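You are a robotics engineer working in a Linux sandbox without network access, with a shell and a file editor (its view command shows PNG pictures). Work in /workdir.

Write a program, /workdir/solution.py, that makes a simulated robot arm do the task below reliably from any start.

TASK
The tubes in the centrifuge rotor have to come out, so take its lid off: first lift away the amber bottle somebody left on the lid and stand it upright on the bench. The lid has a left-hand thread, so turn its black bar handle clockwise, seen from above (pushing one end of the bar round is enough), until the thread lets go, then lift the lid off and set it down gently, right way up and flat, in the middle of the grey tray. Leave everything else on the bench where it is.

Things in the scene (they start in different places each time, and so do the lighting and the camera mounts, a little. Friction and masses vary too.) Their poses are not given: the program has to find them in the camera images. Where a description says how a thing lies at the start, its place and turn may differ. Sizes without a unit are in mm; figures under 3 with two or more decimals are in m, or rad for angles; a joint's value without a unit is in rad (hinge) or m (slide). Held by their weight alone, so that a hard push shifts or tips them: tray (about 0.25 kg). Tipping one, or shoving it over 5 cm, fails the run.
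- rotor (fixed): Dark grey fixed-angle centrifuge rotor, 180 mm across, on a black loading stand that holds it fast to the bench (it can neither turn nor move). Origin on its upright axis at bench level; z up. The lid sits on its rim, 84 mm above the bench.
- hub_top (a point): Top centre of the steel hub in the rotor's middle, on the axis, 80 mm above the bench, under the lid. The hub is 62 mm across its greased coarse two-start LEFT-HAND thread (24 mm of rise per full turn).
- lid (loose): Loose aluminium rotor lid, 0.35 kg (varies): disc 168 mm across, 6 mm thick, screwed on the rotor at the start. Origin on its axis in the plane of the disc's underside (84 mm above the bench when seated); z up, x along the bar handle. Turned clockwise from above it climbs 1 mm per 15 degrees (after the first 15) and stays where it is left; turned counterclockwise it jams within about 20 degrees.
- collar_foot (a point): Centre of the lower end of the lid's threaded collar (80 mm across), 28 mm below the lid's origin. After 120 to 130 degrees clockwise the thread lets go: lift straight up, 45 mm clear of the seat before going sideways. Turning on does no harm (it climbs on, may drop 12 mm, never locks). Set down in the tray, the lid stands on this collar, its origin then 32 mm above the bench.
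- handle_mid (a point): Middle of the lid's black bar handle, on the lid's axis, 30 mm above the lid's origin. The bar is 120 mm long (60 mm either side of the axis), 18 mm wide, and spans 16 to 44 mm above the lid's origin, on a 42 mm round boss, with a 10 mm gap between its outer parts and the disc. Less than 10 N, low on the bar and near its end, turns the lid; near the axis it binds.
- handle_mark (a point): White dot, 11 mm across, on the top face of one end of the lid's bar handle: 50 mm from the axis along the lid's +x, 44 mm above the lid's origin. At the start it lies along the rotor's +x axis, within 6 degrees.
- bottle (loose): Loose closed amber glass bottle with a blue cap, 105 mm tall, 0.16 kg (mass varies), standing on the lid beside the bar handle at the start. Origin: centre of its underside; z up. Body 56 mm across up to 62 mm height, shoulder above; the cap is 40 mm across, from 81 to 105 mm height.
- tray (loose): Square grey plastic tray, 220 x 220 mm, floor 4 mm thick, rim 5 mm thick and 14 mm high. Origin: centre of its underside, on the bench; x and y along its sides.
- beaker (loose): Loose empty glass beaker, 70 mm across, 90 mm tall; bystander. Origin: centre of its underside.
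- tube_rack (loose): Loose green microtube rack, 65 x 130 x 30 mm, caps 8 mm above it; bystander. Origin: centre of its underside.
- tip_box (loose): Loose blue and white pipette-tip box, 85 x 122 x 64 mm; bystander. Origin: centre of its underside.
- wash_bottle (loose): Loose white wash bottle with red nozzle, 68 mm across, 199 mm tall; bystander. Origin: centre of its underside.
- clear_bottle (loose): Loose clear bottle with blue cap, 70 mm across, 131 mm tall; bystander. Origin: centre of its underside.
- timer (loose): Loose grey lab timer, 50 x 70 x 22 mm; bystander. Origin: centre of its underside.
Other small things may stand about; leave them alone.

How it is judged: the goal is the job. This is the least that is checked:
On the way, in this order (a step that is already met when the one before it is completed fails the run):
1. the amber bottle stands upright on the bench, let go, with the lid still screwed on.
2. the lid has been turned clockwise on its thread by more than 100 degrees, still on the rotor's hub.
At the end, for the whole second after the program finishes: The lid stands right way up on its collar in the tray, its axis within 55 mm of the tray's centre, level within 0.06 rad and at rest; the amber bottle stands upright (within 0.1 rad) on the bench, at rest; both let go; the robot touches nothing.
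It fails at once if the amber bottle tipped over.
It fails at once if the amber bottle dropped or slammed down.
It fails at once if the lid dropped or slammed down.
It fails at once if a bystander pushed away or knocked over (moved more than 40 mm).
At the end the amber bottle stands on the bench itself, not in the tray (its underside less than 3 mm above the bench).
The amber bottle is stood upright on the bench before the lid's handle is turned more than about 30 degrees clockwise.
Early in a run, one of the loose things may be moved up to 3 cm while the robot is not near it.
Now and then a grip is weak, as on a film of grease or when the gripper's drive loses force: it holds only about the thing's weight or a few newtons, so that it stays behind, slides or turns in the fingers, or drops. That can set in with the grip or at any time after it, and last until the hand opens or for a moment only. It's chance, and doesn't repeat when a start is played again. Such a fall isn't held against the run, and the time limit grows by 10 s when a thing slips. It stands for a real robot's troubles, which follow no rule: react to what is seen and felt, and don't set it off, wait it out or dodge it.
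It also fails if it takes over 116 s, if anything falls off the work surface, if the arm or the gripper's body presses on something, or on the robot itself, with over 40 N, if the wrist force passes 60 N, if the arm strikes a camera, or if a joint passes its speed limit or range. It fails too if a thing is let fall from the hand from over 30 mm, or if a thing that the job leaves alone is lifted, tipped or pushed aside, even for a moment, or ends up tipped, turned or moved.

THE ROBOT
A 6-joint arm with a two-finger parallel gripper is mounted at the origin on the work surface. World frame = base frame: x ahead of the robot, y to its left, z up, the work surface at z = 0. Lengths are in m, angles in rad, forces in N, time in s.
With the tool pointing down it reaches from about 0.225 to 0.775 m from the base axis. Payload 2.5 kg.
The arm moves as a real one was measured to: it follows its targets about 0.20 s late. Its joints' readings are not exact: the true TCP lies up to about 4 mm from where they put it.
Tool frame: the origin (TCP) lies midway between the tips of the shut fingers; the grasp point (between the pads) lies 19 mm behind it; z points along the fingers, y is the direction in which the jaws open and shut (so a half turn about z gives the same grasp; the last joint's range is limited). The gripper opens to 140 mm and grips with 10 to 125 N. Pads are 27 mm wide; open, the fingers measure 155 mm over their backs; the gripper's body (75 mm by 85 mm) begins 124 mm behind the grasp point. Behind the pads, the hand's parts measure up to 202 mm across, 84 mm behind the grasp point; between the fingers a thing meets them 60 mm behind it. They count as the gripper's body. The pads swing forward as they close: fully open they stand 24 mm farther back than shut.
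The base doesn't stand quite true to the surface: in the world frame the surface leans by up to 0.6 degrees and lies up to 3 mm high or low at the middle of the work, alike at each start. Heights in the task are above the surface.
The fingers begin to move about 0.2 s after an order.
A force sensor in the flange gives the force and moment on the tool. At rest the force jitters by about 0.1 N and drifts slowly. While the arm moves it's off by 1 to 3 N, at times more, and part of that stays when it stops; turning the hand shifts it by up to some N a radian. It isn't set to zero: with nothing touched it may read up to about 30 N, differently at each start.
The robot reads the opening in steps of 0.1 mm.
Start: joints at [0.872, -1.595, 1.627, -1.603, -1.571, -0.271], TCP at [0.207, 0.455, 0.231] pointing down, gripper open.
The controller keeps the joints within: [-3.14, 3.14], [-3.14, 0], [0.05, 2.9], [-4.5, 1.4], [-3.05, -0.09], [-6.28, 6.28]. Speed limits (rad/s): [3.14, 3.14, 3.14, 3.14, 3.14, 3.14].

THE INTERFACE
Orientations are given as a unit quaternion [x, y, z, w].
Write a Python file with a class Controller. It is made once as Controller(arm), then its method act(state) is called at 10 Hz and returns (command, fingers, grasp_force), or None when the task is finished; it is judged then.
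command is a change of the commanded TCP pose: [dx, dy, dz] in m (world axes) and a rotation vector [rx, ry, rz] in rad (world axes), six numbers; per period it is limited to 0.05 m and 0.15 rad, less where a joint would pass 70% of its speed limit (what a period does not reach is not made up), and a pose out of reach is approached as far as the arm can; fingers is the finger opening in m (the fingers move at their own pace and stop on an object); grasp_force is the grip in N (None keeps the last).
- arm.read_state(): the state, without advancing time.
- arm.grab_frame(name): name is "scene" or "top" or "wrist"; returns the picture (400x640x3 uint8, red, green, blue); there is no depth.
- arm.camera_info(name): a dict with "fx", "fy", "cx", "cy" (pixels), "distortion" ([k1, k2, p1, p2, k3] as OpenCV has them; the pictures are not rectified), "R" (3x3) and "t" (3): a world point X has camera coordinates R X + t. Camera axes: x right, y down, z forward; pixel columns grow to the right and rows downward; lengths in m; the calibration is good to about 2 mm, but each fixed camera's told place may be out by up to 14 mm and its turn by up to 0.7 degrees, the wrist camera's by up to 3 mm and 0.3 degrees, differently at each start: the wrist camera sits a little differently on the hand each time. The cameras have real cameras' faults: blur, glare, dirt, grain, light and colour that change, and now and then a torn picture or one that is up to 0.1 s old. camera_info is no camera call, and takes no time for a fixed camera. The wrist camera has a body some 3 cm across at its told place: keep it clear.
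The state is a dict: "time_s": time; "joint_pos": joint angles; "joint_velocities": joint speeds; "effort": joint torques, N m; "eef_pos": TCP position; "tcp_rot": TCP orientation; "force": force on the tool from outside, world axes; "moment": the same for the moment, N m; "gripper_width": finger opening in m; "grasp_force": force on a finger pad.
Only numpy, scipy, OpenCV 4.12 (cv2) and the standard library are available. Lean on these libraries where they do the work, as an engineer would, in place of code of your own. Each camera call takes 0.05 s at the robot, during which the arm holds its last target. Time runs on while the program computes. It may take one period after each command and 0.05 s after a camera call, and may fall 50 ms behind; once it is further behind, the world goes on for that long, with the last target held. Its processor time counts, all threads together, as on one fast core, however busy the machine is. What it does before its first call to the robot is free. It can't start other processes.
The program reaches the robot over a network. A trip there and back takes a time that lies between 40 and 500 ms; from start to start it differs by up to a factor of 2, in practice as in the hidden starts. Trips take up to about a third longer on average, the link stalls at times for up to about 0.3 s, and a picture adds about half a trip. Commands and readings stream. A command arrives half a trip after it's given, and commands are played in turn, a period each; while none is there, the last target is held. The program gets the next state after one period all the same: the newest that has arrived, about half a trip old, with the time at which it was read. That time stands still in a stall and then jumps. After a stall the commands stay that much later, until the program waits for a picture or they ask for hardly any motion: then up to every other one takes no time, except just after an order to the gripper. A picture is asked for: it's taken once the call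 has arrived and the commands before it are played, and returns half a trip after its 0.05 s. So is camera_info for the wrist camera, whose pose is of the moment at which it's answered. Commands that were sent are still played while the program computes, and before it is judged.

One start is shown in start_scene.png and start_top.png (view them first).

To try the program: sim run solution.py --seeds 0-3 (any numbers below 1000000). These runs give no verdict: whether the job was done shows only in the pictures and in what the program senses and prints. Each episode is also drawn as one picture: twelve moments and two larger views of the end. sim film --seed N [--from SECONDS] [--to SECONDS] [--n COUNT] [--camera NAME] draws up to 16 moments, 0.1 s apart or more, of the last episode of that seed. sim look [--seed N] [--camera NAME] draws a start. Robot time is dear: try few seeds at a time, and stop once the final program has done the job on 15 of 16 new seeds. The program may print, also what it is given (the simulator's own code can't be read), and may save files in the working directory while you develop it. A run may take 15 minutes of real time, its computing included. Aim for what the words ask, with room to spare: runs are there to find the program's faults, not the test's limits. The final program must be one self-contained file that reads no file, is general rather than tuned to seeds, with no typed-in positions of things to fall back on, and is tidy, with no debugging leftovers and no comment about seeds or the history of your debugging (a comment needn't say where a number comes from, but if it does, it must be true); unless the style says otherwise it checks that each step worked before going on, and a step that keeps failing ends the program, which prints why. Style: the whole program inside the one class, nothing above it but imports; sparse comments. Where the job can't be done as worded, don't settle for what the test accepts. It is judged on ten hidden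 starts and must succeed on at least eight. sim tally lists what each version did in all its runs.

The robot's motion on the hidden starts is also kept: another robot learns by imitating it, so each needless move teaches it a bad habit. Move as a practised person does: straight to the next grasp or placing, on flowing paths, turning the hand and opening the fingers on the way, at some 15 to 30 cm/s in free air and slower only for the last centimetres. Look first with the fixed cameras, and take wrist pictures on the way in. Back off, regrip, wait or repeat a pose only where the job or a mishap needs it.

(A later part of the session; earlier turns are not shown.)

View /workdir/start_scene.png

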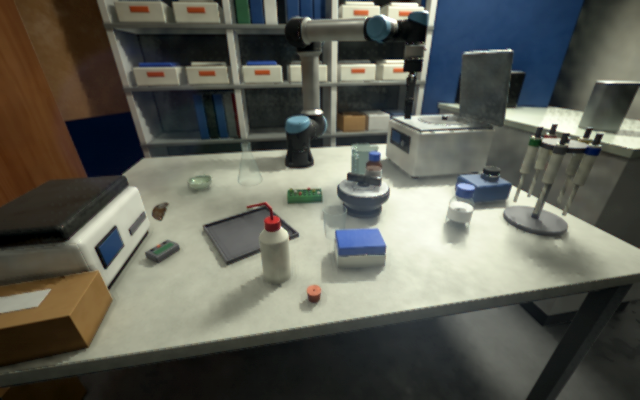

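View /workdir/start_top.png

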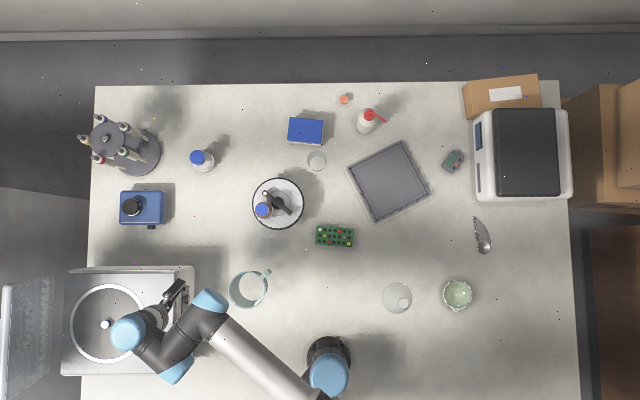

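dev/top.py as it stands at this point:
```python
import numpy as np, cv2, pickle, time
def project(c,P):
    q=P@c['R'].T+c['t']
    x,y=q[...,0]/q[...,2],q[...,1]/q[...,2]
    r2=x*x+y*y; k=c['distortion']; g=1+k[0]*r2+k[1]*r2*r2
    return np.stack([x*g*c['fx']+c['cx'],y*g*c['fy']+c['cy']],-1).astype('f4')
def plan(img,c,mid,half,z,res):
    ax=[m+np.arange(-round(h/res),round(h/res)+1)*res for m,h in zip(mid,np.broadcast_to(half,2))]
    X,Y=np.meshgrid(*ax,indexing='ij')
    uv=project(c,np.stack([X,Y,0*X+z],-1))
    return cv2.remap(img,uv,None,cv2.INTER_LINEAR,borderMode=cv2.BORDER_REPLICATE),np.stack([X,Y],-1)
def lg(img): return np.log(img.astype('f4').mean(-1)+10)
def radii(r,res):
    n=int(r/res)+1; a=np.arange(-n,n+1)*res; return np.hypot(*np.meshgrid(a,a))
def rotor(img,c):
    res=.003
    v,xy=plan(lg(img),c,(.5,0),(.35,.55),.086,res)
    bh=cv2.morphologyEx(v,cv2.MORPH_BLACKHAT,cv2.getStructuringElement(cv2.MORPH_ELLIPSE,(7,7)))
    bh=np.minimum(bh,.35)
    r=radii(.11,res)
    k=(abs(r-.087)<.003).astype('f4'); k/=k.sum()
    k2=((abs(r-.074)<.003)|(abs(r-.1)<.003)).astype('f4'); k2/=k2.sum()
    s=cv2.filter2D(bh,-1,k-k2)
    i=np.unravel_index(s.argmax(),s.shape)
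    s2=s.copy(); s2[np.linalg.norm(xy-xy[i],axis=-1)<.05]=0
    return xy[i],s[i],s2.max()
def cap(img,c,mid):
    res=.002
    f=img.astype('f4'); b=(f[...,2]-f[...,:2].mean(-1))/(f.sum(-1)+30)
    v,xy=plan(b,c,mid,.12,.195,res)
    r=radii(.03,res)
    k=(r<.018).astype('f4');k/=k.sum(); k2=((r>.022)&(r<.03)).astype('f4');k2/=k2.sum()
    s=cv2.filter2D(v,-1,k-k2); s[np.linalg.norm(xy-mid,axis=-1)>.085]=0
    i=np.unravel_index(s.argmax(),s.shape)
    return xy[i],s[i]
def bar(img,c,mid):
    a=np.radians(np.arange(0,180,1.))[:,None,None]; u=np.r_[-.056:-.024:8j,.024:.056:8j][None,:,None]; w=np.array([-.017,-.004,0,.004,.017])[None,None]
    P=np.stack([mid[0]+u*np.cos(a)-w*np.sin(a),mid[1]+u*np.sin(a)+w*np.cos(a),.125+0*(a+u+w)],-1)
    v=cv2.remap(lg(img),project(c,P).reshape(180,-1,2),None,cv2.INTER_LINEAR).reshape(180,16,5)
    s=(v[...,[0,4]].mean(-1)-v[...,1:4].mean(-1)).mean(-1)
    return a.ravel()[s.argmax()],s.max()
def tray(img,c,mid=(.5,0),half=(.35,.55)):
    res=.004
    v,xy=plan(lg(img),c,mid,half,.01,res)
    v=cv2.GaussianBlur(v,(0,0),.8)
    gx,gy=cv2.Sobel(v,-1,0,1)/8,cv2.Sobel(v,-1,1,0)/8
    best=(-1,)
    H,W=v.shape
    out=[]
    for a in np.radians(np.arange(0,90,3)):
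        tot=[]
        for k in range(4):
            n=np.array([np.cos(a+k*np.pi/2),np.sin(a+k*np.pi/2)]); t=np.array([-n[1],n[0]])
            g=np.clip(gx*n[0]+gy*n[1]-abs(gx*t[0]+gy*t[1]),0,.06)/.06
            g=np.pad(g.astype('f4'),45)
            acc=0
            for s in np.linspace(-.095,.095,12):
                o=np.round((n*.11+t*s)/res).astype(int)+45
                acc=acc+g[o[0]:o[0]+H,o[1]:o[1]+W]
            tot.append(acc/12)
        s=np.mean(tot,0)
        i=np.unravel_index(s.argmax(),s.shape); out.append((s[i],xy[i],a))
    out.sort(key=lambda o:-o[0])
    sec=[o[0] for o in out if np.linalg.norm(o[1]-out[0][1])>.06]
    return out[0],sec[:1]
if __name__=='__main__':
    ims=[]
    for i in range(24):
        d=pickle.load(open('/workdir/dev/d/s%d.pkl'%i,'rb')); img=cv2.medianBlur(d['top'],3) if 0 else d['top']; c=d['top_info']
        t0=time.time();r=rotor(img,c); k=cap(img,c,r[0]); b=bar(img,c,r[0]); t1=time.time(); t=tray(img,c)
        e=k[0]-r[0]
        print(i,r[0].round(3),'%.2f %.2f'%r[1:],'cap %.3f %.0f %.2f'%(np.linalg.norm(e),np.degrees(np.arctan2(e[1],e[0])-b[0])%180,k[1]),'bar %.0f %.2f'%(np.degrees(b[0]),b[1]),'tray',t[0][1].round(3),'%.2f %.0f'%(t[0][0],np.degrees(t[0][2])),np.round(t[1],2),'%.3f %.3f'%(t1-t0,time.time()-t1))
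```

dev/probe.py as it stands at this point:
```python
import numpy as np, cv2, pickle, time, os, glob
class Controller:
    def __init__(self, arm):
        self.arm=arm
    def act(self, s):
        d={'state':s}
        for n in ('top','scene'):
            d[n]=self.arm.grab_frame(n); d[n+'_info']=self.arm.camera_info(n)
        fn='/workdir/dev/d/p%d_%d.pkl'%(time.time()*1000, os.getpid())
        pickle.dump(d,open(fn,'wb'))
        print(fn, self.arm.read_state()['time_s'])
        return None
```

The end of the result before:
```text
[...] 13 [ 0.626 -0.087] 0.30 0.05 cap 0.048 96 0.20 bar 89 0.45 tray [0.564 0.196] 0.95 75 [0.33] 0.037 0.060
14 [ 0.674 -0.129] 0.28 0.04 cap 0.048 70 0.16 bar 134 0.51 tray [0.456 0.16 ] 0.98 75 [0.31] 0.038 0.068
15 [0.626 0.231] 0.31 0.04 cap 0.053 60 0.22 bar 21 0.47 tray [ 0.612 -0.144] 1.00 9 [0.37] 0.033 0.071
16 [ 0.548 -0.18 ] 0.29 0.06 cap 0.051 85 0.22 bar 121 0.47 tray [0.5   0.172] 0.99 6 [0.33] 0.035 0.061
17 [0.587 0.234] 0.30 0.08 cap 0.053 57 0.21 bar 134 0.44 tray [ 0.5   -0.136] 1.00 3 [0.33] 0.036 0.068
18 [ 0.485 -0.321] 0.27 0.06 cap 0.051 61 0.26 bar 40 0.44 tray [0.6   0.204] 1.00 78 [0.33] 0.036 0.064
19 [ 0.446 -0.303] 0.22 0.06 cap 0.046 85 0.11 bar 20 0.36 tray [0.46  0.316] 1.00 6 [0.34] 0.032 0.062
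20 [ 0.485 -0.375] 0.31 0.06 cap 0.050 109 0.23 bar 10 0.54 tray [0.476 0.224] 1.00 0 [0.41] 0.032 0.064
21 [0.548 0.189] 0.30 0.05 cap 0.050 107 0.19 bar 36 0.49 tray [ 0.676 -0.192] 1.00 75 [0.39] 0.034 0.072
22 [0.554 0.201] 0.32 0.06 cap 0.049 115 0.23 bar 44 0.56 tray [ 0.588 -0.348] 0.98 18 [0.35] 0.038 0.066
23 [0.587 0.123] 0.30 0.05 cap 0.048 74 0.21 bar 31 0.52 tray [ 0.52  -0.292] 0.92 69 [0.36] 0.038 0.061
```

```bash
cd /workdir; cat > dev/probe2.py <<'E'
import numpy as np, cv2, pickle, time, os, sys
sys.path.insert(0,'/workdir/dev')
exec(open('/workdir/dev/top.py').read().split("if __name__")[0])
from scipy.spatial.transform import Rotation as Ro
class Controller:
    def __init__(self, arm):
        self.arm=arm; self.g=self.run(); self.log=[]; self.pics=[]; self.w=.14
    def act(self, s):
        self.s=s
        try: d=next(self.g)
        except StopIteration:
            fn='/workdir/dev/d/p%d_%d.pkl'%(time.time()*1000, os.getpid())
            pickle.dump(dict(log=self.log,pics=self.pics),open(fn,'wb')); print(fn); return None
        self.p=self.p+d; self.log.append((s,self.p.copy(),self.w))
        return [d[0],d[1],d[2],0,0,d[3]],self.w,30
    def go(self,q,T):
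        a=self.p.copy(); n=int(T*10)
        for i in range(1,n+1):
            u=i/n; yield a+(q-a)*u*u*(3-2*u)-self.p
    def pic(self,n):
        im=self.arm.grab_frame(n); s=self.arm.read_state(); c=self.arm.camera_info(n); self.pics.append((n,im,c,s,self.arm.read_state(),len(self.log))); return im,c
    def run(self):
        R=Ro.from_quat(self.s['tcp_rot']).as_matrix()
        self.p=np.r_[self.s['eef_pos'],np.arctan2(R[1,0],R[0,0])]
        im,c=self.pic('top'); r=rotor(im,c)[0]; k=cap(im,c,r)[0]; b=bar(im,c,r)[0]
        e=k-r; a=np.arctan2(e[1],e[0]); a=(a+np.pi/2)%np.pi-np.pi/2
        self.w=.085
        yield from self.go(np.r_[k,.25,a],2.5)
        for _ in range(4): yield np.zeros(4)
        self.pic('wrist')
        b=a+(b-a)%np.pi
        self.w=.06
        yield from self.go(np.r_[r,.22,b],1.5)
        for _ in range(4): yield np.zeros(4)
        self.pic('wrist'); self.pic('top')
E
cat > dev/ren.py <<'E'
import re,os,sys
t=open('/workdir/dev/log.txt').read()
for blk in re.split(r'(?m)^(?=seed \d+:)',t):
    m=re.search(r'seed (\d+):.*?(/workdir/dev/d/p\S+)',blk,re.S)
    if m and os.path.exists(m[2]): os.rename(m[2],'/workdir/dev/d/%s%s.pkl'%(sys.argv[1],m[1]))
print(re.sub(r'.*/workdir/dev/d/p.*\n','',t))
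E
sim run dev/probe2.py --seeds 0-3 > dev/log.txt; python3 dev/ren.py w; python3 - <<'E'
import pickle,cv2,numpy as np
rows=[]
for i in range(4):
    d=pickle.load(open('/workdir/dev/d/w%d.pkl'%i,'rb'))
    rows.append(np.hstack([p[1] for p in d['pics'][1:]]))
cv2.imwrite('/workdir/dev/m0.png',np.vstack(rows)[...,::-1])
for s,p,w in d['log']: print('%.2f'%s['time_s'],p[:3].round(4),s['eef_pos'].round(4),s['force'].round(1),s['gripper_width'])
for p in d['pics']: print(p[3]['time_s'],p[4]['time_s'],p[5])
E
```

View /workdir/dev/m0.png

```text
seed 0: ran (8.12 s)
  peaks (forces smoothed over 0.04 s; joint_speed as a share of its limit): {'wrist_N': 0.5, 'joint_speed': 0.35}
  printed:
seed 1: ran (8.75 s)
  peaks (forces smoothed over 0.04 s; joint_speed as a share of its limit): {'wrist_N': 0.98, 'joint_speed': 0.45}
  printed:
seed 2: ran (8.15 s)
  peaks (forces smoothed over 0.04 s; joint_speed as a share of its limit): {'wrist_N': 0.92, 'joint_speed': 0.49}
  printed:
seed 3: ran (7.6 s)
  peaks (forces smoothed over 0.04 s; joint_speed as a share of its limit): {'wrist_N': 0.83, 'joint_speed': 0.49}
  printed:
seed 0 drawn, picture: /workdir/pics/film_28_0.png
seed 1 drawn, picture: /workdir/pics/film_28_1.png
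seed 2 drawn, picture: /workdir/pics/film_28_2.png
seed 3 drawn, picture: /workdir/pics/film_28_3.png
4 run

0.00 [0.2086 0.4519 0.2313] [0.2074 0.455  0.2312] [3.5 0.3 0.8] 0.140026
0.29 [0.2121 0.443  0.2315] [0.2074 0.455  0.2312] [3.5 0.1 0.9] 0.140026
0.40 [0.2176 0.4289 0.2319] [0.2074 0.455  0.2312] [3.4 0.1 0.9] 0.140026
0.50 [0.225  0.41   0.2325] [0.2076 0.4545 0.2312] [ 3.1 -0.3  0.9] 0.140026
0.60 [0.2341 0.3868 0.2332] [0.2086 0.452  0.2313] [2.8 1.  0.3] 0.13409000000000001
0.70 [0.2447 0.3599 0.2339] [0.2112 0.4454 0.2314] [3.6 0.9 0.2] 0.109392
0.80 [0.2565 0.3297 0.2348] [0.2158 0.4341 0.2318] [ 2.9  1.2 -1.3] 0.086072
0.89 [0.2694 0.2967 0.2357] [0.2218 0.4195 0.2323] [ 3.1  2.6 -0.5] 0.085012
1.00 [0.2832 0.2614 0.2368] [0.2308 0.3974 0.2331] [ 3.   1.  -0.4] 0.085012
1.10 [0.2977 0.2244 0.2378] [0.2408 0.3729 0.234 ] [ 4.1  0.8 -0.5] 0.085012
1.19 [0.3127 0.1861 0.2389] [0.2508 0.3481 0.2347] [ 3.2 -0.9 -0.7] 0.085012
1.30 [0.328  0.1471 0.24  ] [0.264  0.3157 0.2357] [ 3.5 -0.3  0. ] 0.085012
1.40 [0.3434 0.1078 0.2412] [0.2773 0.2827 0.2366] [ 3.7 -0.8 -0.3] 0.085012
1.50 [0.3587 0.0688 0.2423] [0.2916 0.2474 0.2376] [ 2.2 -0.3 -1.4] 0.085012
1.59 [0.3737 0.0305 0.2434] [0.3051 0.2137 0.2385] [ 2.6 -2.7  2.1] 0.085012
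1.70 [ 0.3882 -0.0065  0.2444] [0.3215 0.1727 0.2396] [ 4.5 -0.6  2.5] 0.085012
1.78 [ 0.402  -0.0417  0.2455] [0.3342 0.1406 0.2404] [ 3.9 -0.8 -0.5] 0.085012
1.90 [ 0.4149 -0.0747  0.2464] [0.3519 0.0957 0.2417] [ 3.7 -2.5 -2. ] 0.085012
2.00 [ 0.4268 -0.1049  0.2473] [0.3668 0.0574 0.2428] [ 2.7 -0.8  1.6] 0.085012
2.10 [ 0.4373 -0.1319  0.248 ] [0.3812 0.02   0.244 ] [ 1.4 -1.9  0.7] 0.085012
2.20 [ 0.4464 -0.1551  0.2487] [ 0.395  -0.0161  0.2451] [ 3.1 -0.7 -0.1] 0.085012
2.29 [ 0.4538 -0.174   0.2493] [ 0.407  -0.0477  0.2461] [ 4.8 -1.9  0.7] 0.085012
2.39 [ 0.4593 -0.1881  0.2497] [ 0.4191 -0.0798  0.2471] [ 1.1 -2.2  2.8] 0.085012
2.49 [ 0.4628 -0.1969  0.2499] [ 0.4301 -0.1091  0.2479] [ 2.  -3.1 -0.7] 0.085012
2.59 [ 0.464 -0.2    0.25 ] [ 0.4398 -0.135   0.2486] [ 3.9 -2.5 -2.2] 0.085012
2.69 [ 0.464 -0.2    0.25 ] [ 0.4481 -0.157   0.2491] [ 4.1 -2.7 -1.5] 0.085012
2.80 [ 0.464 -0.2    0.25 ] [ 0.4551 -0.1758  0.2495] [ 3.  -3.5 -0.2] 0.085012
2.90 [ 0.464 -0.2    0.25 ] [ 0.4596 -0.188   0.2497] [ 2.5 -2.6 -0.8] 0.085012
3.00 [ 0.464 -0.2    0.25 ] [ 0.4621 -0.195   0.2498] [ 2.5 -2.6 -0.4] 0.085012
3.10 [ 0.4642 -0.2006  0.2496] [ 0.4633 -0.1981  0.2499] [ 2.1 -2.4 -0.1] 0.085012
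3.67 [ 0.4649 -0.2022  0.2485] [ 0.464 -0.2    0.25 ] [ 2.5 -2.3 -0. ] 0.085012
3.77 [ 0.4659 -0.2048  0.2469] [ 0.464 -0.2    0.25 ] [ 2.5 -2.2 -0.1] 0.085012
3.87 [ 0.4672 -0.2081  0.2447] [ 0.464  -0.2001  0.2499] [ 2.  -1.8  0. ] 0.085012
3.97 [ 0.4687 -0.2119  0.2422] [ 0.4643 -0.2006  0.2496] [ 2.6 -1.1  0.3] 0.077062
4.07 [ 0.4703 -0.2162  0.2394] [ 0.4648 -0.2019  0.2488] [ 2.7 -2.2  0.6] 0.060102
4.17 [ 0.4721 -0.2207  0.2365] [ 0.4656 -0.2041  0.2474] [ 3.6 -1.1  0.1] 0.059996
4.27 [ 0.4739 -0.2253  0.2335] [ 0.4666 -0.2067  0.2457] [ 4.2 -1.5 -0.3] 0.059996
4.38 [ 0.4757 -0.2298  0.2306] [ 0.468  -0.2103  0.2433] [ 3.  -2.2  0.8] 0.059996
4.46 [ 0.4773 -0.2341  0.2278] [ 0.4693 -0.2134  0.2413] [ 2.2 -1.8  1. ] 0.059996
4.58 [ 0.4788 -0.2379  0.2253] [ 0.4712 -0.2183  0.2381] [ 2.9 -0.8  0.8] 0.059996
4.67 [ 0.4801 -0.2412  0.2231] [ 0.4729 -0.2227  0.2352] [ 3.3 -1.2  0.3] 0.059996
4.77 [ 0.4811 -0.2438  0.2215] [ 0.4745 -0.2268  0.2325] [ 2.2 -0.9 -0.3] 0.059996
4.88 [ 0.4818 -0.2454  0.2204] [ 0.4764 -0.2315  0.2295] [ 3.8  0.4 -0.9] 0.059996
4.97 [ 0.482 -0.246  0.22 ] [ 0.4779 -0.2355  0.2269] [ 2.5 -0.5 -0.1] 0.059996
5.08 [ 0.482 -0.246  0.22 ] [ 0.4793 -0.239   0.2246] [ 5.7 -2.   0.3] 0.059996
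5.17 [ 0.482 -0.246  0.22 ] [ 0.4803 -0.2417  0.2228] [ 4.1 -0.8 -0.7] 0.059996
5.28 [ 0.482 -0.246  0.22 ] [ 0.4812 -0.244   0.2213] [ 3.7 -0.6 -0.5] 0.059996
5.38 [ 0.482 -0.246  0.22 ] [ 0.4817 -0.2452  0.2205] [ 4.  -0.9  0. ] 0.059996
0.2 0.2 0
3.4083 3.5583 29
5.775 5.9333 48
6.225 6.225 48
```

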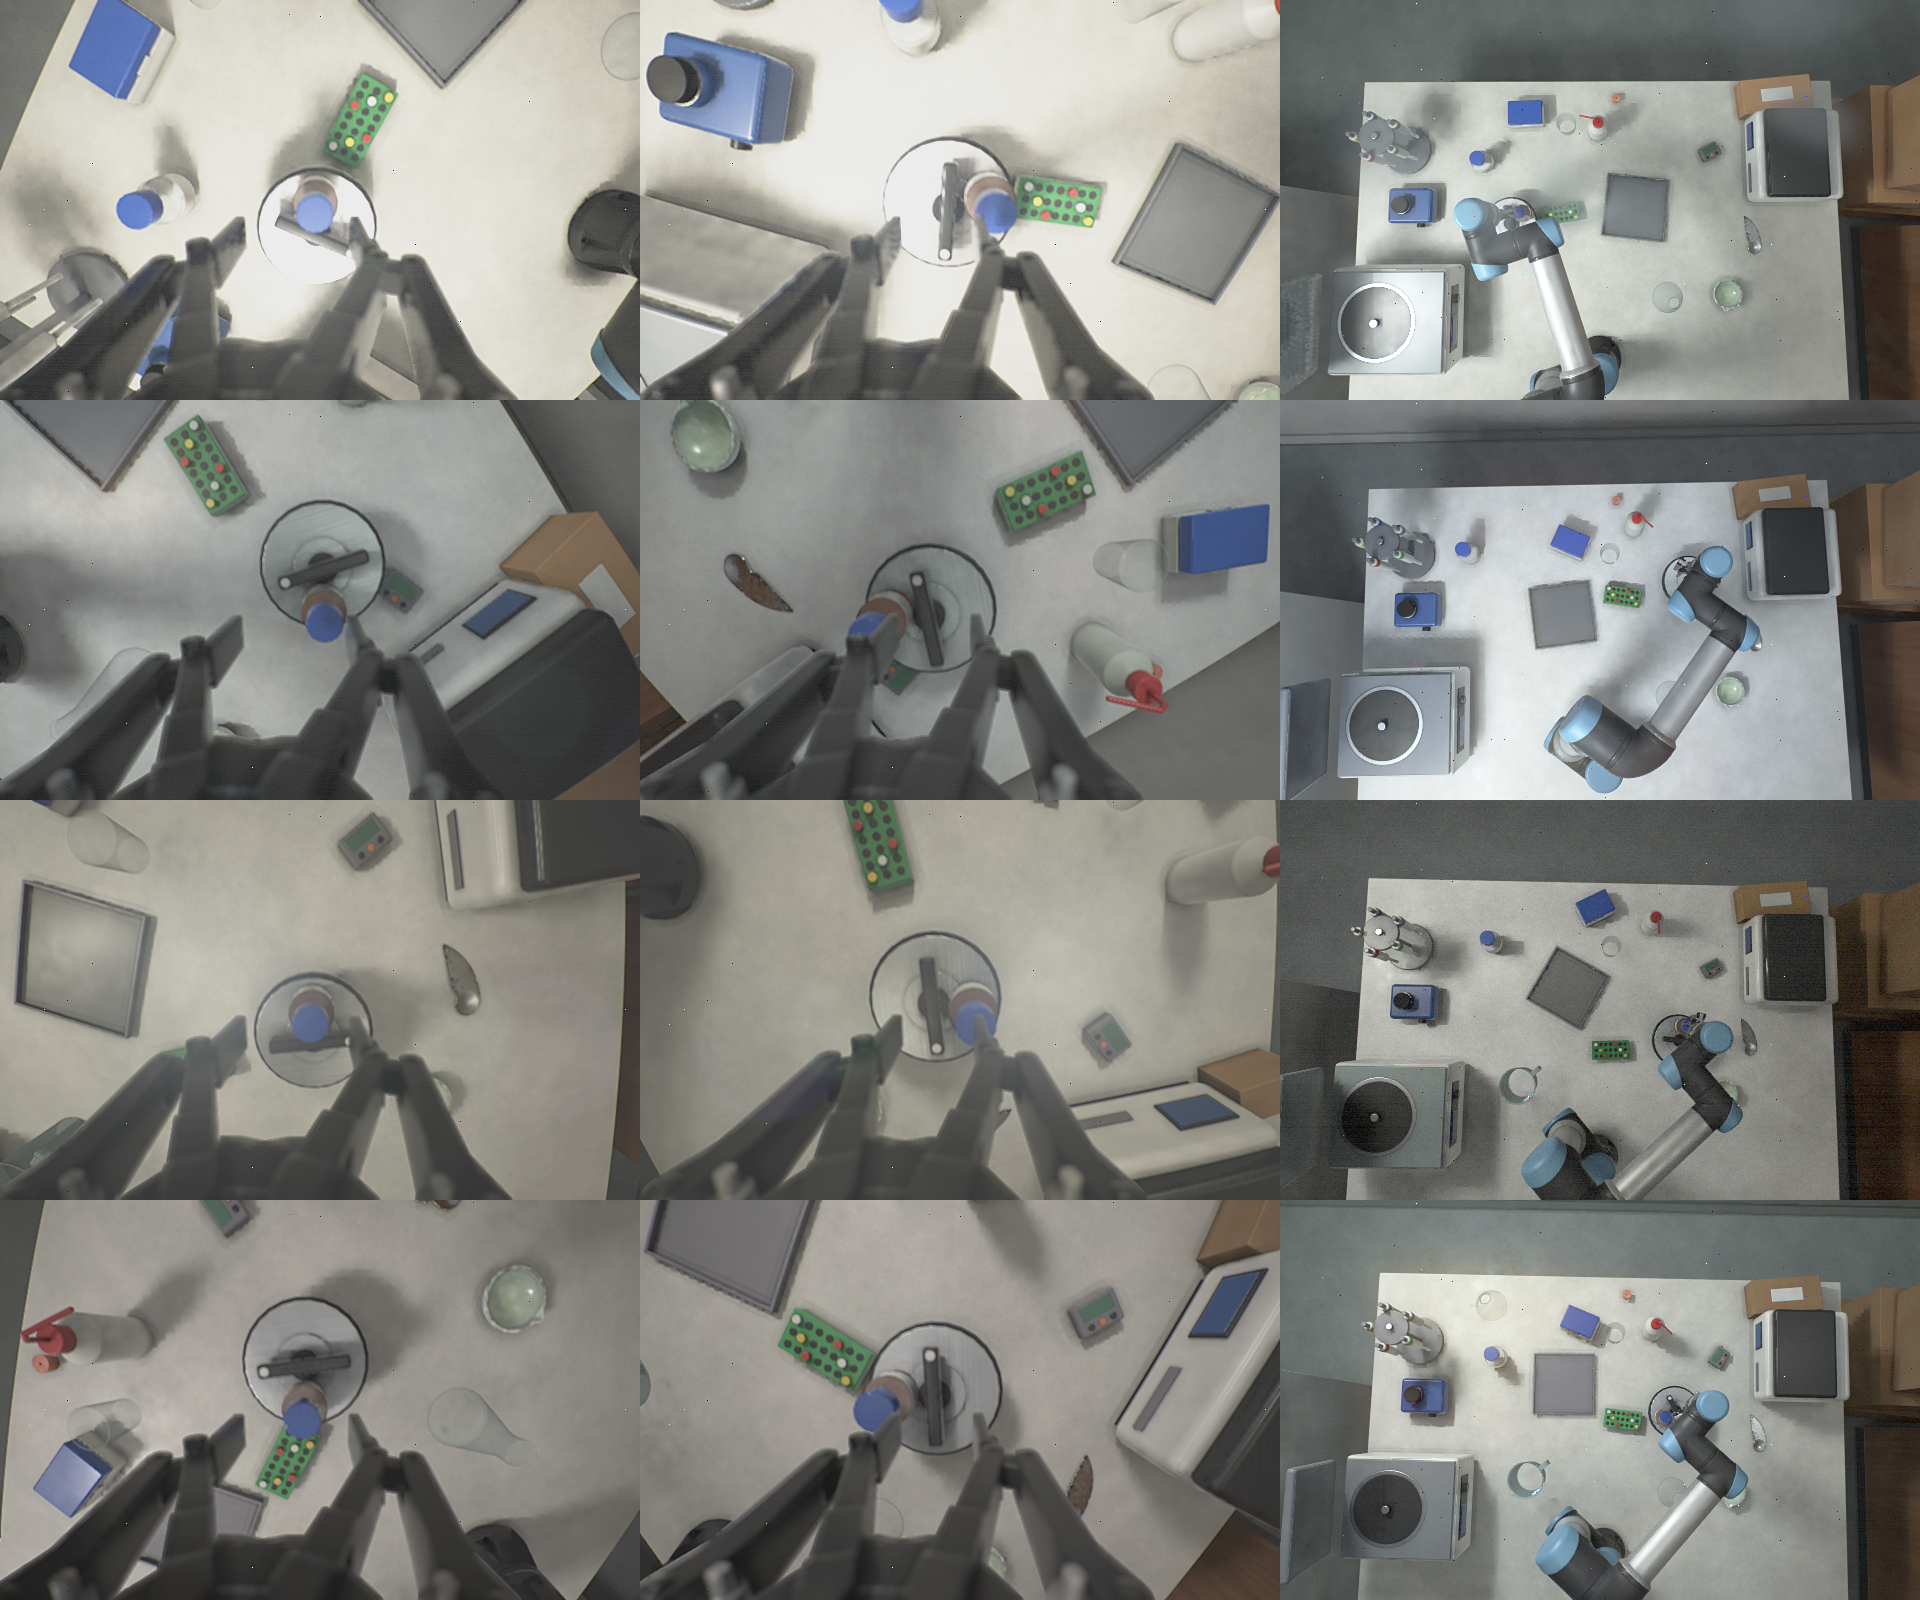

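```bash
cd /workdir; cat > dev/fine.py <<'E'
exec(open('/workdir/dev/top.py').read().split("if __name__")[0])
from scipy.optimize import least_squares
from scipy.ndimage import gaussian_filter1d
from scipy.spatial.transform import Rotation as Ro
def samp(f,c,xy,z):
    return cv2.remap(f,project(c,np.dstack([xy,np.full(xy.shape[:2],z)])),None,cv2.INTER_LINEAR,borderMode=cv2.BORDER_REPLICATE)
def circle(f,c,mid,z,r0,span,ridge):
    a=np.linspace(0,2*np.pi,120,endpoint=False); u=np.c_[np.cos(a),np.sin(a)]
    for sp in (span,span/2):
        r=r0+np.arange(-sp-.006,sp+.006,.00025)
        v=samp(f,c,mid+u[:,None]*r[None,:,None],z)
        if ridge:
            v=gaussian_filter1d(v,4,axis=1); g=np.minimum(np.roll(v,18,1),np.roll(v,-18,1))-v; q=(np.roll(v,14,1)+np.roll(v,-14,1))/2-v
        else:
            g=q=-gaussian_filter1d(v,4,axis=1,order=1)
        q=q[:,24:-24]; g=g[:,24:-24]; r=r[24:-24]
        i=q.argmax(1); st=g[np.arange(120),i]; ok=(st>.35*np.percentile(st,75))&(i>0)&(i<len(r)-1)
        P=(mid+u*r[i][:,None])[ok]
        fit=least_squares(lambda p:np.linalg.norm(P-p[:2],axis=1)-p[2],np.r_[mid,r0],loss='cauchy',f_scale=.0005)
        mid,r0=fit.x[:2],fit.x[2]
    return mid,r0,(abs(fit.fun)<.001).sum()/120,P
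def rotor2(img,c,mid):
    res=.002
    v,xy=plan(lg(img),c,mid,.15,.086,res)
    bh=np.minimum(cv2.morphologyEx(v,cv2.MORPH_BLACKHAT,cv2.getStructuringElement(cv2.MORPH_ELLIPSE,(9,9))),.35)
    r=radii(.11,res)
    k=(abs(r-.087)<.003).astype('f4'); k/=k.sum()
    k2=((abs(r-.074)<.003)|(abs(r-.1)<.003)).astype('f4'); k2/=k2.sum()
    s=cv2.filter2D(bh,-1,k-k2); i=np.unravel_index(s.argmax(),s.shape); return xy[i],s[i]
if __name__=='__main__':
    rows=[]
    for i in range(4):
        d=pickle.load(open('/workdir/dev/d/w%d.pkl'%i,'rb'))
        r0=rotor(*d['pics'][0][1:3])[0]; row=[]
        for n,img,c,s,_,_ in d['pics'][1:3]:
            r,sc=rotor2(img,c,r0); m,rad,q,P=circle(lg(img),c,r,.086,.087,.006,True)
            f=img.astype('f4'); b=(f[...,2]-f[...,:2].mean(-1))/(f.sum(-1)+30)
            k,ks=cap(img,c,m); k2,kr,kq,KP=circle(b,c,k,.195,.02,.006,False)
            R=Ro.from_quat(s['tcp_rot']).as_matrix()
            print(i,r0,'yaw %.0f'%np.degrees(np.arctan2(R[1,0],R[0,0])),'%.2f'%sc,m.round(4),'%.4f %.2f'%(rad,q),'cap',k2.round(4),'%.4f %.2f %.2f'%(kr,kq,ks),'bar %.0f %.2f'%(np.degrees(bar(img,c,m)[0]),bar(img,c,m)[1]))
            u0=project(c,np.r_[m,.12]).astype(int)-[80,80]
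            im=cv2.resize(img[u0[1]:u0[1]+160,u0[0]:u0[0]+160],None,fx=3,fy=3,interpolation=cv2.INTER_CUBIC)
            for Q,z in ((P,.086),(KP,.195)):
                for p in project(c,np.c_[Q,np.full(len(Q),z)]): cv2.circle(im,tuple(((p-u0+.5)*3-.5).round().astype(int)),0,(255,0,0),-1)
            row.append(im)
        rows.append(np.vstack(row))
    cv2.imwrite('/workdir/dev/m0.png',np.hstack(rows)[...,::-1])
E
python3 dev/fine.py
```

View /workdir/dev/m0.png

```text
0 [0.467 0.297] yaw -54 0.15 [0.4534 0.2921] 0.0868 0.60 cap [0.4848 0.2499] 0.0204 0.97 0.11 bar 7 0.15
0 [0.467 0.297] yaw 16 0.13 [0.4526 0.2897] 0.0865 0.57 cap [0.4852 0.2467] 0.0192 0.78 0.15 bar 5 0.31
1 [ 0.584 -0.276] yaw 50 0.21 [ 0.5893 -0.3031] 0.0862 0.81 cap [ 0.5591 -0.3406] 0.0197 0.73 0.17 bar 154 0.40
1 [ 0.584 -0.276] yaw 147 0.18 [ 0.5928 -0.3063] 0.0863 0.63 cap [ 0.5701 -0.3385] 0.0291 0.29 0.08 bar 154 0.40
2 [ 0.413 -0.27 ] yaw -12 0.18 [ 0.3948 -0.2749] 0.0858 0.84 cap [ 0.4425 -0.2845] 0.0196 1.00 0.12 bar 81 0.24
2 [ 0.413 -0.27 ] yaw 79 0.17 [ 0.397  -0.2759] 0.0858 0.72 cap [ 0.4442 -0.2839] 0.0196 0.59 0.08 bar 87 0.37
3 [ 0.482 -0.246] yaw -69 0.22 [ 0.4789 -0.2328] 0.0863 0.88 cap [ 0.4593 -0.1882] 0.0200 0.92 0.17 bar 25 0.32
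3 [ 0.482 -0.246] yaw 26 0.19 [ 0.4776 -0.2329] 0.0865 0.72 cap [ 0.4605 -0.1908] 0.0219 0.52 0.14 bar 22 0.31
```

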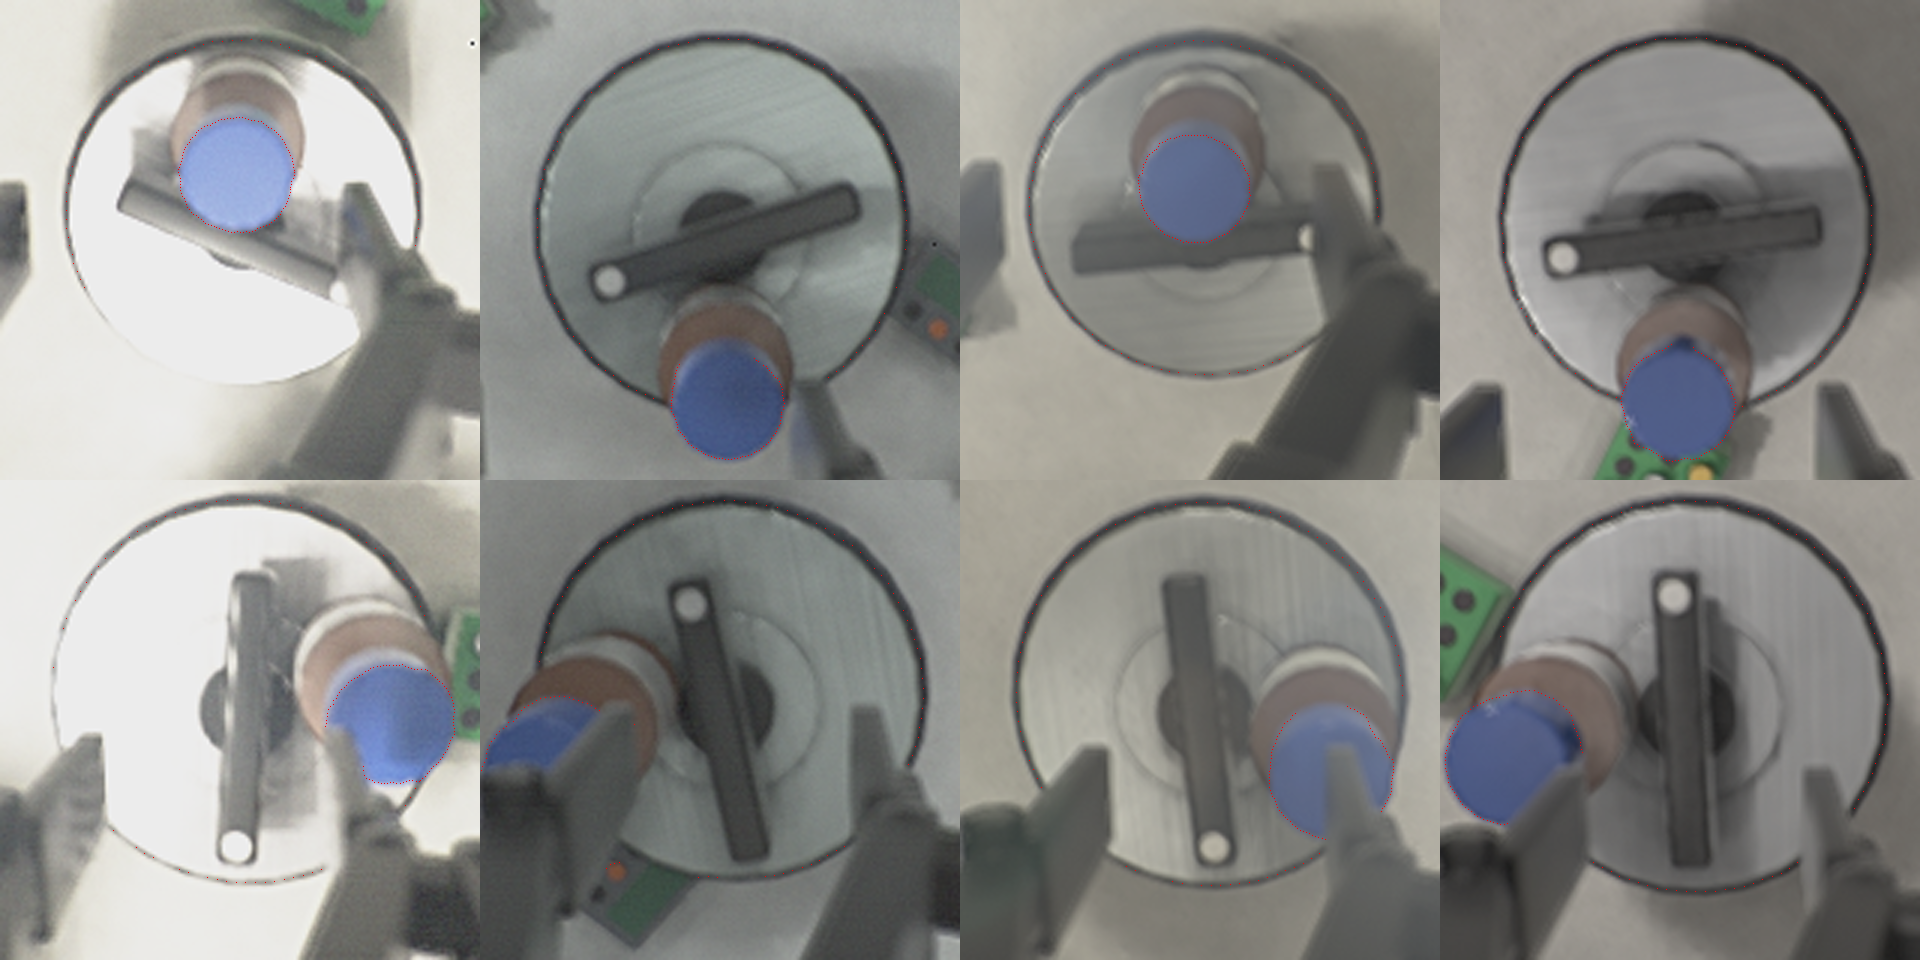

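```bash
cd /workdir; cat > solution.py <<'E'
import cv2
import numpy as np
from scipy.ndimage import gaussian_filter1d
from scipy.optimize import least_squares
from scipy.spatial.transform import Rotation


class Controller:
    DT = 0.1
    SPEED, ACCEL, YAW_RATE, CREEP = 0.27, 0.5, 1.3, 0.012
    SEAT, DISC, BAR_TOP, LID_R = 0.084, 0.006, 0.044, 0.084
    BOTTLE_H, CAP_GRIP, BAR_GRIP = 0.105, 0.081, 0.025
    TURN = np.radians(142)

    def __init__(self, arm):
        self.arm = arm
        self.pose = None
        self.fingers, self.grip = 0.14, 20.0
        self.job = self.run()

    def act(self, state):
        self.state = state
        if self.pose is None:
            x = Rotation.from_quat(state["tcp_rot"]).apply([1, 0, 0])
            self.pose = np.r_[state["eef_pos"], np.arctan2(x[1], x[0])]
        try:
            goal = next(self.job)
        except StopIteration:
            return None
        except RuntimeError as why:
            print("Stopped:", why)
            return None
        step, self.pose = goal - self.pose, np.array(goal)
        return [*step[:3], 0.0, 0.0, step[3]], self.fingers, self.grip

    def run(self):
        c = self.arm.camera_info("wrist")
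        hand = Rotation.from_quat(self.state["tcp_rot"]).as_matrix()
        self.mount = dict(c, R=c["R"] @ hand, t=c["t"] + c["R"] @ self.state["eef_pos"])
        top = self.picture("top")
        rotor0, _ = self.find_ring(top, (0.5, 0), (0.35, 0.55))
        cap, _ = self.find_cap(top, rotor0, 0.085, 0.195)
        tray, _ = self.find_tray(top, (0.5, 0), (0.35, 0.55))
        d = cap - rotor0
        yaw = self.nearest(np.arctan2(d[1], d[0]), np.arctan2(cap[1], cap[0]), np.pi)
        self.fingers = 0.085
        yield from self.glide([[*cap, 0.25]], yaw)
        yield from self.hold(3)
        view = self.picture("wrist")
        rotor, _ = self.find_ring(view, rotor0, 0.05)
        rotor1, r, q = self.fit_circle(view["grey"], view, rotor, 0.09, 0.084)
        yaw1 = yaw
        print("ring", rotor0, rotor1, r, q)
        cap, _ = self.find_cap(view, rotor1, 0.085, 0.195)
        cap, r, q = self.fit_circle(view["blue"], view, cap, 0.195, 0.02)
        print("cap", cap, r, q)
        shift = rotor1 - rotor0
        tray = tray + shift
        spot = self.free_spot(top, shift, cap, rotor1, tray)
        print("spot", spot, "tray", tray)
        yield from self.glide([[*cap, 0.21], [*cap, 0.09 + self.CAP_GRIP]])
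        yield from self.close(20)
        self.mark = "lift"
        yield from self.glide([[*cap, 0.14 + self.CAP_GRIP], [*spot, 0.14 + self.CAP_GRIP], [*spot, self.CAP_GRIP + 0.008]], end_speed=self.CREEP)
        self.mark = "touch"
        yield from self.touch_down(self.CAP_GRIP - 0.012)
        self.fingers = 0.07
        self.mark = "open"
        yield from self.hold(4)
        bar, _ = self.find_bar(top, rotor0, 0.128)
        yaw = self.nearest(bar, yaw + np.pi / 2, np.pi)
        yield from self.glide([[*spot, 0.19], [*rotor1, 0.19]], yaw)
        yield from self.hold(3)
        view = self.picture("wrist")
        rotor2, r, q = self.fit_circle(view["grey"], view, rotor1, 0.09, 0.084)
        bar, s = self.find_bar(view, rotor2, 0.128)
        turn = lambda a: np.array([[np.cos(a), -np.sin(a)], [np.sin(a), np.cos(a)]])
        bias = np.linalg.solve(turn(yaw) - turn(yaw1), rotor2 - rotor1)
        axis = rotor2 - turn(yaw) @ bias
        print("ring", rotor2, r, q, "bias", bias, "bar", np.degrees(bar), s)
        yaw = self.nearest(bar, yaw, np.pi)
        self.fingers = 0.05
        yield from self.glide([[*axis, 0.15], [*axis, self.SEAT + self.BAR_GRIP]], yaw)
        self.mark = "close"
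        zero = self.state["force"].copy()
        yield from self.close(40)
        self.mark = "turn"
        z0 = self.pose[2]
        give = np.zeros(3)
        for u in np.linspace(0, 1, 36)[1:]:
            a = self.TURN * u * u * (3 - 2 * u)
            f = self.state["force"] - zero
            give += np.clip(2e-5 * (f - np.clip(f, -4, 4)), -0.0006, 0.0006)
            yield np.r_[np.r_[axis, z0 + max(0, np.degrees(a) - 15) / 15e3] + give, yaw - a]
        self.mark = "lift"
        here = self.pose[:2]
        yield from self.glide([[*here, z0 + 0.02]], speed=0.02)
        yield from self.hold(4)
        print("lift", self.state["force"] - zero)
        yield from self.glide([[*here, z0 + 0.085], [*tray, z0 + 0.085], [*tray, z0 + 0.04]])
        yield from self.hold(3)
        view = self.picture("wrist")
        tray, s = self.find_tray(view, tray, 0.05)
        print("tray", tray, s)
        yield from self.glide([[*tray, 0.09], [*tray, 0.032 + self.BAR_GRIP + 0.008]], end_speed=self.CREEP)
        self.mark = "touch"
        self.grip = 20
        yield from self.touch_down(0.032 + self.BAR_GRIP - 0.012)
        self.fingers = 0.06
        self.mark = "open"
        yield from self.hold(4)
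        yield from self.glide([[*tray, 0.15]])
        yield from self.hold(3)
        view = self.picture("wrist")
        view = self.picture("top")

    # Motion

    @staticmethod
    def nearest(angle, near, period):
        return near + (angle - near + period / 2) % period - period / 2

    def hold(self, periods):
        for _ in range(periods):
            yield self.pose

    def glide(self, points, yaw=None, end_speed=0.0, speed=SPEED, corner=0.04):
        start = self.pose
        knots = np.vstack([start[:3], points])
        path = [knots[:1]]
        u = np.linspace(0, 1, 20)[:, None]
        for a, b, c in zip(knots, knots[1:], knots[2:]):
            enter, leave = (b + (p - b) * min(0.5, corner / (np.linalg.norm(p - b) + 1e-9)) for p in (a, c))
            path.append((1 - u) ** 2 * enter + 2 * u * (1 - u) * b + u ** 2 * leave)
        path = np.vstack(path + [knots[-1:]])
        along = np.r_[0, np.cumsum(np.linalg.norm(np.diff(path, axis=0), axis=1) + 1e-9)]
        s = np.linspace(0, along[-1], 300)
        path = np.column_stack([np.interp(s, along, p) for p in path.T])
        bend = np.linalg.norm(np.gradient(np.gradient(path, s, axis=0), s, axis=0), axis=1)
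        limit = np.minimum(speed ** 2, 2 * self.ACCEL / (gaussian_filter1d(bend, 3) + 1e-6))
        limit[0], limit[-1] = 0.0, end_speed ** 2
        v = np.sqrt((limit + 2 * self.ACCEL * abs(s[:, None] - s)).min(1))
        t = np.r_[0, np.cumsum(2 * np.diff(s) / (v[1:] + v[:-1]))]
        turn = 0.0 if yaw is None else yaw - start[3]
        periods = int(np.ceil(max(t[-1], 1.5 * abs(turn) / self.YAW_RATE) / self.DT))
        for u in np.linspace(0, 1, periods + 1)[1:]:
            yield np.r_[[np.interp(u * t[-1], t, p) for p in path.T], start[3] + turn * u * u * (3 - 2 * u)]

    def close(self, force):
        self.fingers, self.grip = 0.0, force
        for _ in range(20):
            yield self.pose
            if self.state["grasp_force"] > 0.6 * force:
                break

    def touch_down(self, floor):
        seen = []
        while self.pose[2] > floor:
            seen.append(self.state["force"][2])
            if len(seen) > 3 and seen[-1] - np.median(seen[-6:-1]) > 4:
                print("touch", self.state["eef_pos"][2], self.pose[2])
                yield np.r_[self.pose[:2], self.state["eef_pos"][2], self.pose[3]]
                return
            yield self.pose - [0, 0, self.CREEP * self.DT, 0]
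        print("no touch")

    # Vision

    def picture(self, name):
        rgb = self.arm.grab_frame(name).astype(np.float32)
        if name == "wrist":
            state = self.arm.read_state()
            R = self.mount["R"] @ Rotation.from_quat(state["tcp_rot"]).as_matrix().T
            view = dict(self.mount, R=R, t=self.mount["t"] - R @ state["eef_pos"])
        else:
            view = dict(self.arm.camera_info(name))
        r, g, b = cv2.split(rgb)
        total = r + g + b + 30
        return dict(view, grey=np.log(total), blue=(b - (r + g) / 2) / total, red=(r - (g + b) / 2) / total)

    @staticmethod
    def project(view, xy, z):
        p = xy @ view["R"][:, :2].T + z * view["R"][:, 2] + view["t"]
        p = p[..., :2] / p[..., 2:]
        r2 = np.minimum((p * p).sum(-1, keepdims=True), 4)
        k1, k2 = view["distortion"][:2]
        return (p * (1 + k1 * r2 + k2 * r2 * r2) * [view["fx"], view["fy"]] + [view["cx"], view["cy"]]).astype(np.float32)

    def sample(self, image, view, xy, z):
        return cv2.remap(image, self.project(view, xy, z), None, cv2.INTER_LINEAR, borderMode=cv2.BORDER_REPLICATE)

    @staticmethod
    def grid(mid, half, step):
        n = np.round(np.broadcast_to(half, 2) / step)
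        return np.dstack(np.meshgrid(*(m + np.arange(-k, k + 1) * step for m, k in zip(mid, n)), indexing="ij"))

    def annulus(self, inner, outer, size, step):
        r = np.linalg.norm(self.grid((0, 0), size, step), axis=2)
        mask = (r >= inner) & (r <= outer)
        return mask / mask.sum()

    @staticmethod
    def peak(score, xy, mid, half):
        score = np.where((abs(xy - mid) <= half).all(2), score, -1)
        i = np.unravel_index(score.argmax(), score.shape)
        return xy[i], score[i]

    def find_ring(self, view, mid, half):
        step = 0.003
        xy = self.grid(mid, np.add(half, 0.105), step)
        plan = self.sample(view["grey"], view, xy, self.SEAT)
        dark = cv2.morphologyEx(plan, cv2.MORPH_BLACKHAT, cv2.getStructuringElement(cv2.MORPH_ELLIPSE, (7, 7)))
        inside, ring, outside = (self.annulus(r - step, r + step, 0.105, step) for r in (0.074, 0.087, 0.1))
        return self.peak(cv2.filter2D(np.minimum(dark, 0.35), -1, ring - (inside + outside) / 2), xy, mid, half)

    def find_cap(self, view, mid, half, z):
        step = 0.002
        xy = self.grid(mid, np.add(half, 0.03), step)
        kernel = self.annulus(0, 0.018, 0.03, step) - self.annulus(0.022, 0.03, 0.03, step)
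        return self.peak(cv2.filter2D(self.sample(view["blue"], view, xy, z), -1, kernel), xy, mid, half)

    def fit_circle(self, image, view, mid, z, radius):
        angles = np.radians(np.arange(0, 360, 3))
        rays = np.c_[np.cos(angles), np.sin(angles)]
        for span in (0.007, 0.003):
            r = radius + np.arange(-span - 0.003, span + 0.003, 0.00025)
            fall = -gaussian_filter1d(self.sample(image, view, mid + rays[:, None] * r[:, None], z), 4, order=1)[:, 12:-12]
            best, strength = fall.argmax(1), fall.max(1)
            good = (strength > 0.3 * np.percentile(strength, 75)) & (best > 0) & (best < fall.shape[1] - 1)
            edge = (mid + rays * r[12 + best, None])[good]
            fit = least_squares(lambda p: np.linalg.norm(edge - p[:2], axis=1) - p[2], np.r_[mid, radius], loss="cauchy", f_scale=0.0005)
            mid, radius = fit.x[:2], fit.x[2]
        return mid, radius, (abs(fit.fun) < 0.001).sum() / len(rays)

    def find_bar(self, view, mid, z):
        a = np.radians(np.arange(0, 180, 0.5))[:, None, None]
        along = np.r_[-0.056:-0.024:8j, 0.024:0.056:8j][:, None]
        across = np.array([-0.012, 0.012, -0.0065, 0.0065])
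        p = (along + 1j * across) * np.exp(1j * a)
        v = self.sample(view["grey"], view, mid + np.stack([p.real, p.imag], -1).reshape(len(a), -1, 2), z).reshape(p.shape)
        score = (v[..., :2] - v[..., 2:]).mean((1, 2))
        return a.ravel()[score.argmax()], score.max()

    def find_tray(self, view, mid, half):
        step, pad = 0.004, 40
        xy = self.grid(mid, np.add(half, pad * step), step)
        plan = cv2.GaussianBlur(self.sample(view["grey"], view, xy, 0.01), (0, 0), 0.8)
        gx, gy = np.gradient(plan)
        rows, cols = np.subtract(plan.shape, 2 * pad)
        best = 0
        for a in np.radians(np.arange(0, 90, 3)):
            score = 0
            for side in np.exp(1j * (a + np.arange(4) * np.pi / 2)):
                c, s = float(side.real), float(side.imag)
                rise = np.clip((gx * c + gy * s - abs(gy * c - gx * s)) / 0.06, 0, 1)
                for p in (0.11 + 1j * np.linspace(-0.095, 0.095, 12)) * side / step:
                    i, j = pad + round(p.real), pad + round(p.imag)
                    score = score + rise[i:i + rows, j:j + cols]
            best = np.maximum(best, score / 48)
        return self.peak(best, xy[pad:-pad, pad:-pad], mid, half)

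    @staticmethod
    def off_line(xy, a, b):
        u = np.clip((xy - a) @ (b - a) / ((b - a) @ (b - a) + 1e-9), 0, 1)
        return np.linalg.norm(xy - a - u[..., None] * (b - a), axis=-1)

    def free_spot(self, top, shift, start, rotor, tray):
        step = 0.004
        xy = self.grid((0.45, 0), (0.25, 0.55), step)
        plan = cv2.GaussianBlur(self.sample(cv2.medianBlur(top["grey"], 3), top, xy - shift, 0.0), (0, 0), 1.2)
        edge = np.hypot(*np.gradient(plan))
        empty = edge < max(0.02, 4 * np.median(edge))
        room = cv2.distanceTransform(empty.astype(np.uint8), cv2.DIST_L2, 5) * step
        room = np.minimum(room, np.linalg.norm(xy - tray, axis=2) - 0.14)
        room = np.minimum(room, np.linalg.norm(xy - rotor, axis=2) - 0.1)
        score = np.minimum(room, 0.085) + 0.5 * np.minimum(self.off_line(xy, rotor, tray) - 0.15, 0) - 0.05 * np.linalg.norm(xy - start, axis=2)
        return self.peak(score, xy, (0.45, 0), (0.13, 0.42))[0]
E
cat > dev/mk.py <<'E'
import sys
src=open('/workdir/solution.py').read()
extra=open(sys.argv[1]).read() if len(sys.argv)>1 else 'Mid=Base\n'
open('/workdir/dev/logged.py','w').write(src.replace('class Controller','class Base')+'\n'+extra+'''
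import pickle, os, time
class Spy:
    def __init__(s,arm,c): s.a=arm; s.c=c
    def read_state(s): return s.a.read_state()
    def camera_info(s,n):
        i=s.a.camera_info(n); s.c.infos[n]=i; return i
    def grab_frame(s,n):
        im=s.a.grab_frame(n); s.c.pics.append((n,im,s.a.read_state(),len(s.c.log))); return im
class Controller(Mid):
    def __init__(s,arm):
        s.log=[]; s.pics=[]; s.infos={}; s.fn='/workdir/dev/d/p%d_%d.pkl'%(time.time()*1000, os.getpid()); print(s.fn); s.f=open(s.fn,'wb'); s.np=0
        super().__init__(Spy(arm,s))
    def act(s,st):
        r=super().act(st)
        g=s.job; names=[]
        while g is not None and getattr(g,'gi_code',None): names.append(g.gi_code.co_name); g=g.gi_yieldfrom
        s.log.append((st,s.pose.copy(),s.fingers,s.grip,'/'.join(names[1:])))
        pickle.dump((s.log[-1],s.pics[s.np:],s.infos if len(s.pics)>s.np else None),s.f); s.f.flush(); s.np=len(s.pics)
        return r
''')
E
cat > dev/ld.py <<'E'
import pickle,numpy as np,cv2,sys
from scipy.spatial.transform import Rotation as Ro
np.set_printoptions(suppress=True,linewidth=200)
def load(n):
    f=open('/workdir/dev/d/%s.pkl'%n,'rb'); log=[];pics=[];inf={}
    while 1:
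        try: a,b,c=pickle.load(f)
        except EOFError: break
        log.append(a); pics+=b; inf=c or inf
    return log,pics,inf
def show(n,t0=0,t1=999):
    log,pics,inf=load(n); f0=log[0][0]['force']; m0=log[0][0]['moment']
    for s,p,w,g,nm in log:
        if t0<=s['time_s']<=t1:
            x=Ro.from_quat(s['tcp_rot']).apply([1,0,0])
            print('%5.2f cmd %6.1f %6.1f %5.1f %4.0f | %6.1f %6.1f %5.1f %4.0f | F %5.1f %5.1f %5.1f M %5.2f %5.2f %5.2f | w %3.0f %5.1f g %2.0f %4.1f %s'%(s['time_s'],*p[:3]*1e3,np.degrees(p[3]),*s['eef_pos']*1e3,np.degrees(np.arctan2(x[1],x[0])),*(s['force']-f0),*(s['moment']-m0),w*1e3,s['gripper_width']*1e3,g,s['grasp_force'],nm))
def sheet(ns,out='/workdir/dev/m0.png',k=3):
    ims=[p[1] for n in ns for p in load(n)[1]]
    ims+=[0*ims[0]]*(-len(ims)%k)
    cv2.imwrite(out,np.vstack([np.hstack(ims[i:i+k]) for i in range(0,len(ims),k)])[...,::-1])
if __name__=='__main__': show(sys.argv[1],*map(float,sys.argv[2:]))
E
cat > dev/go.sh <<'E'
cd /workdir; python3 dev/mk.py $3; sim run dev/logged.py --seeds $2 > dev/log.txt 2>&1; python3 dev/ren.py $1
E
bash dev/go.sh a 1-2; python3 dev/ld.py a1 3.5
```

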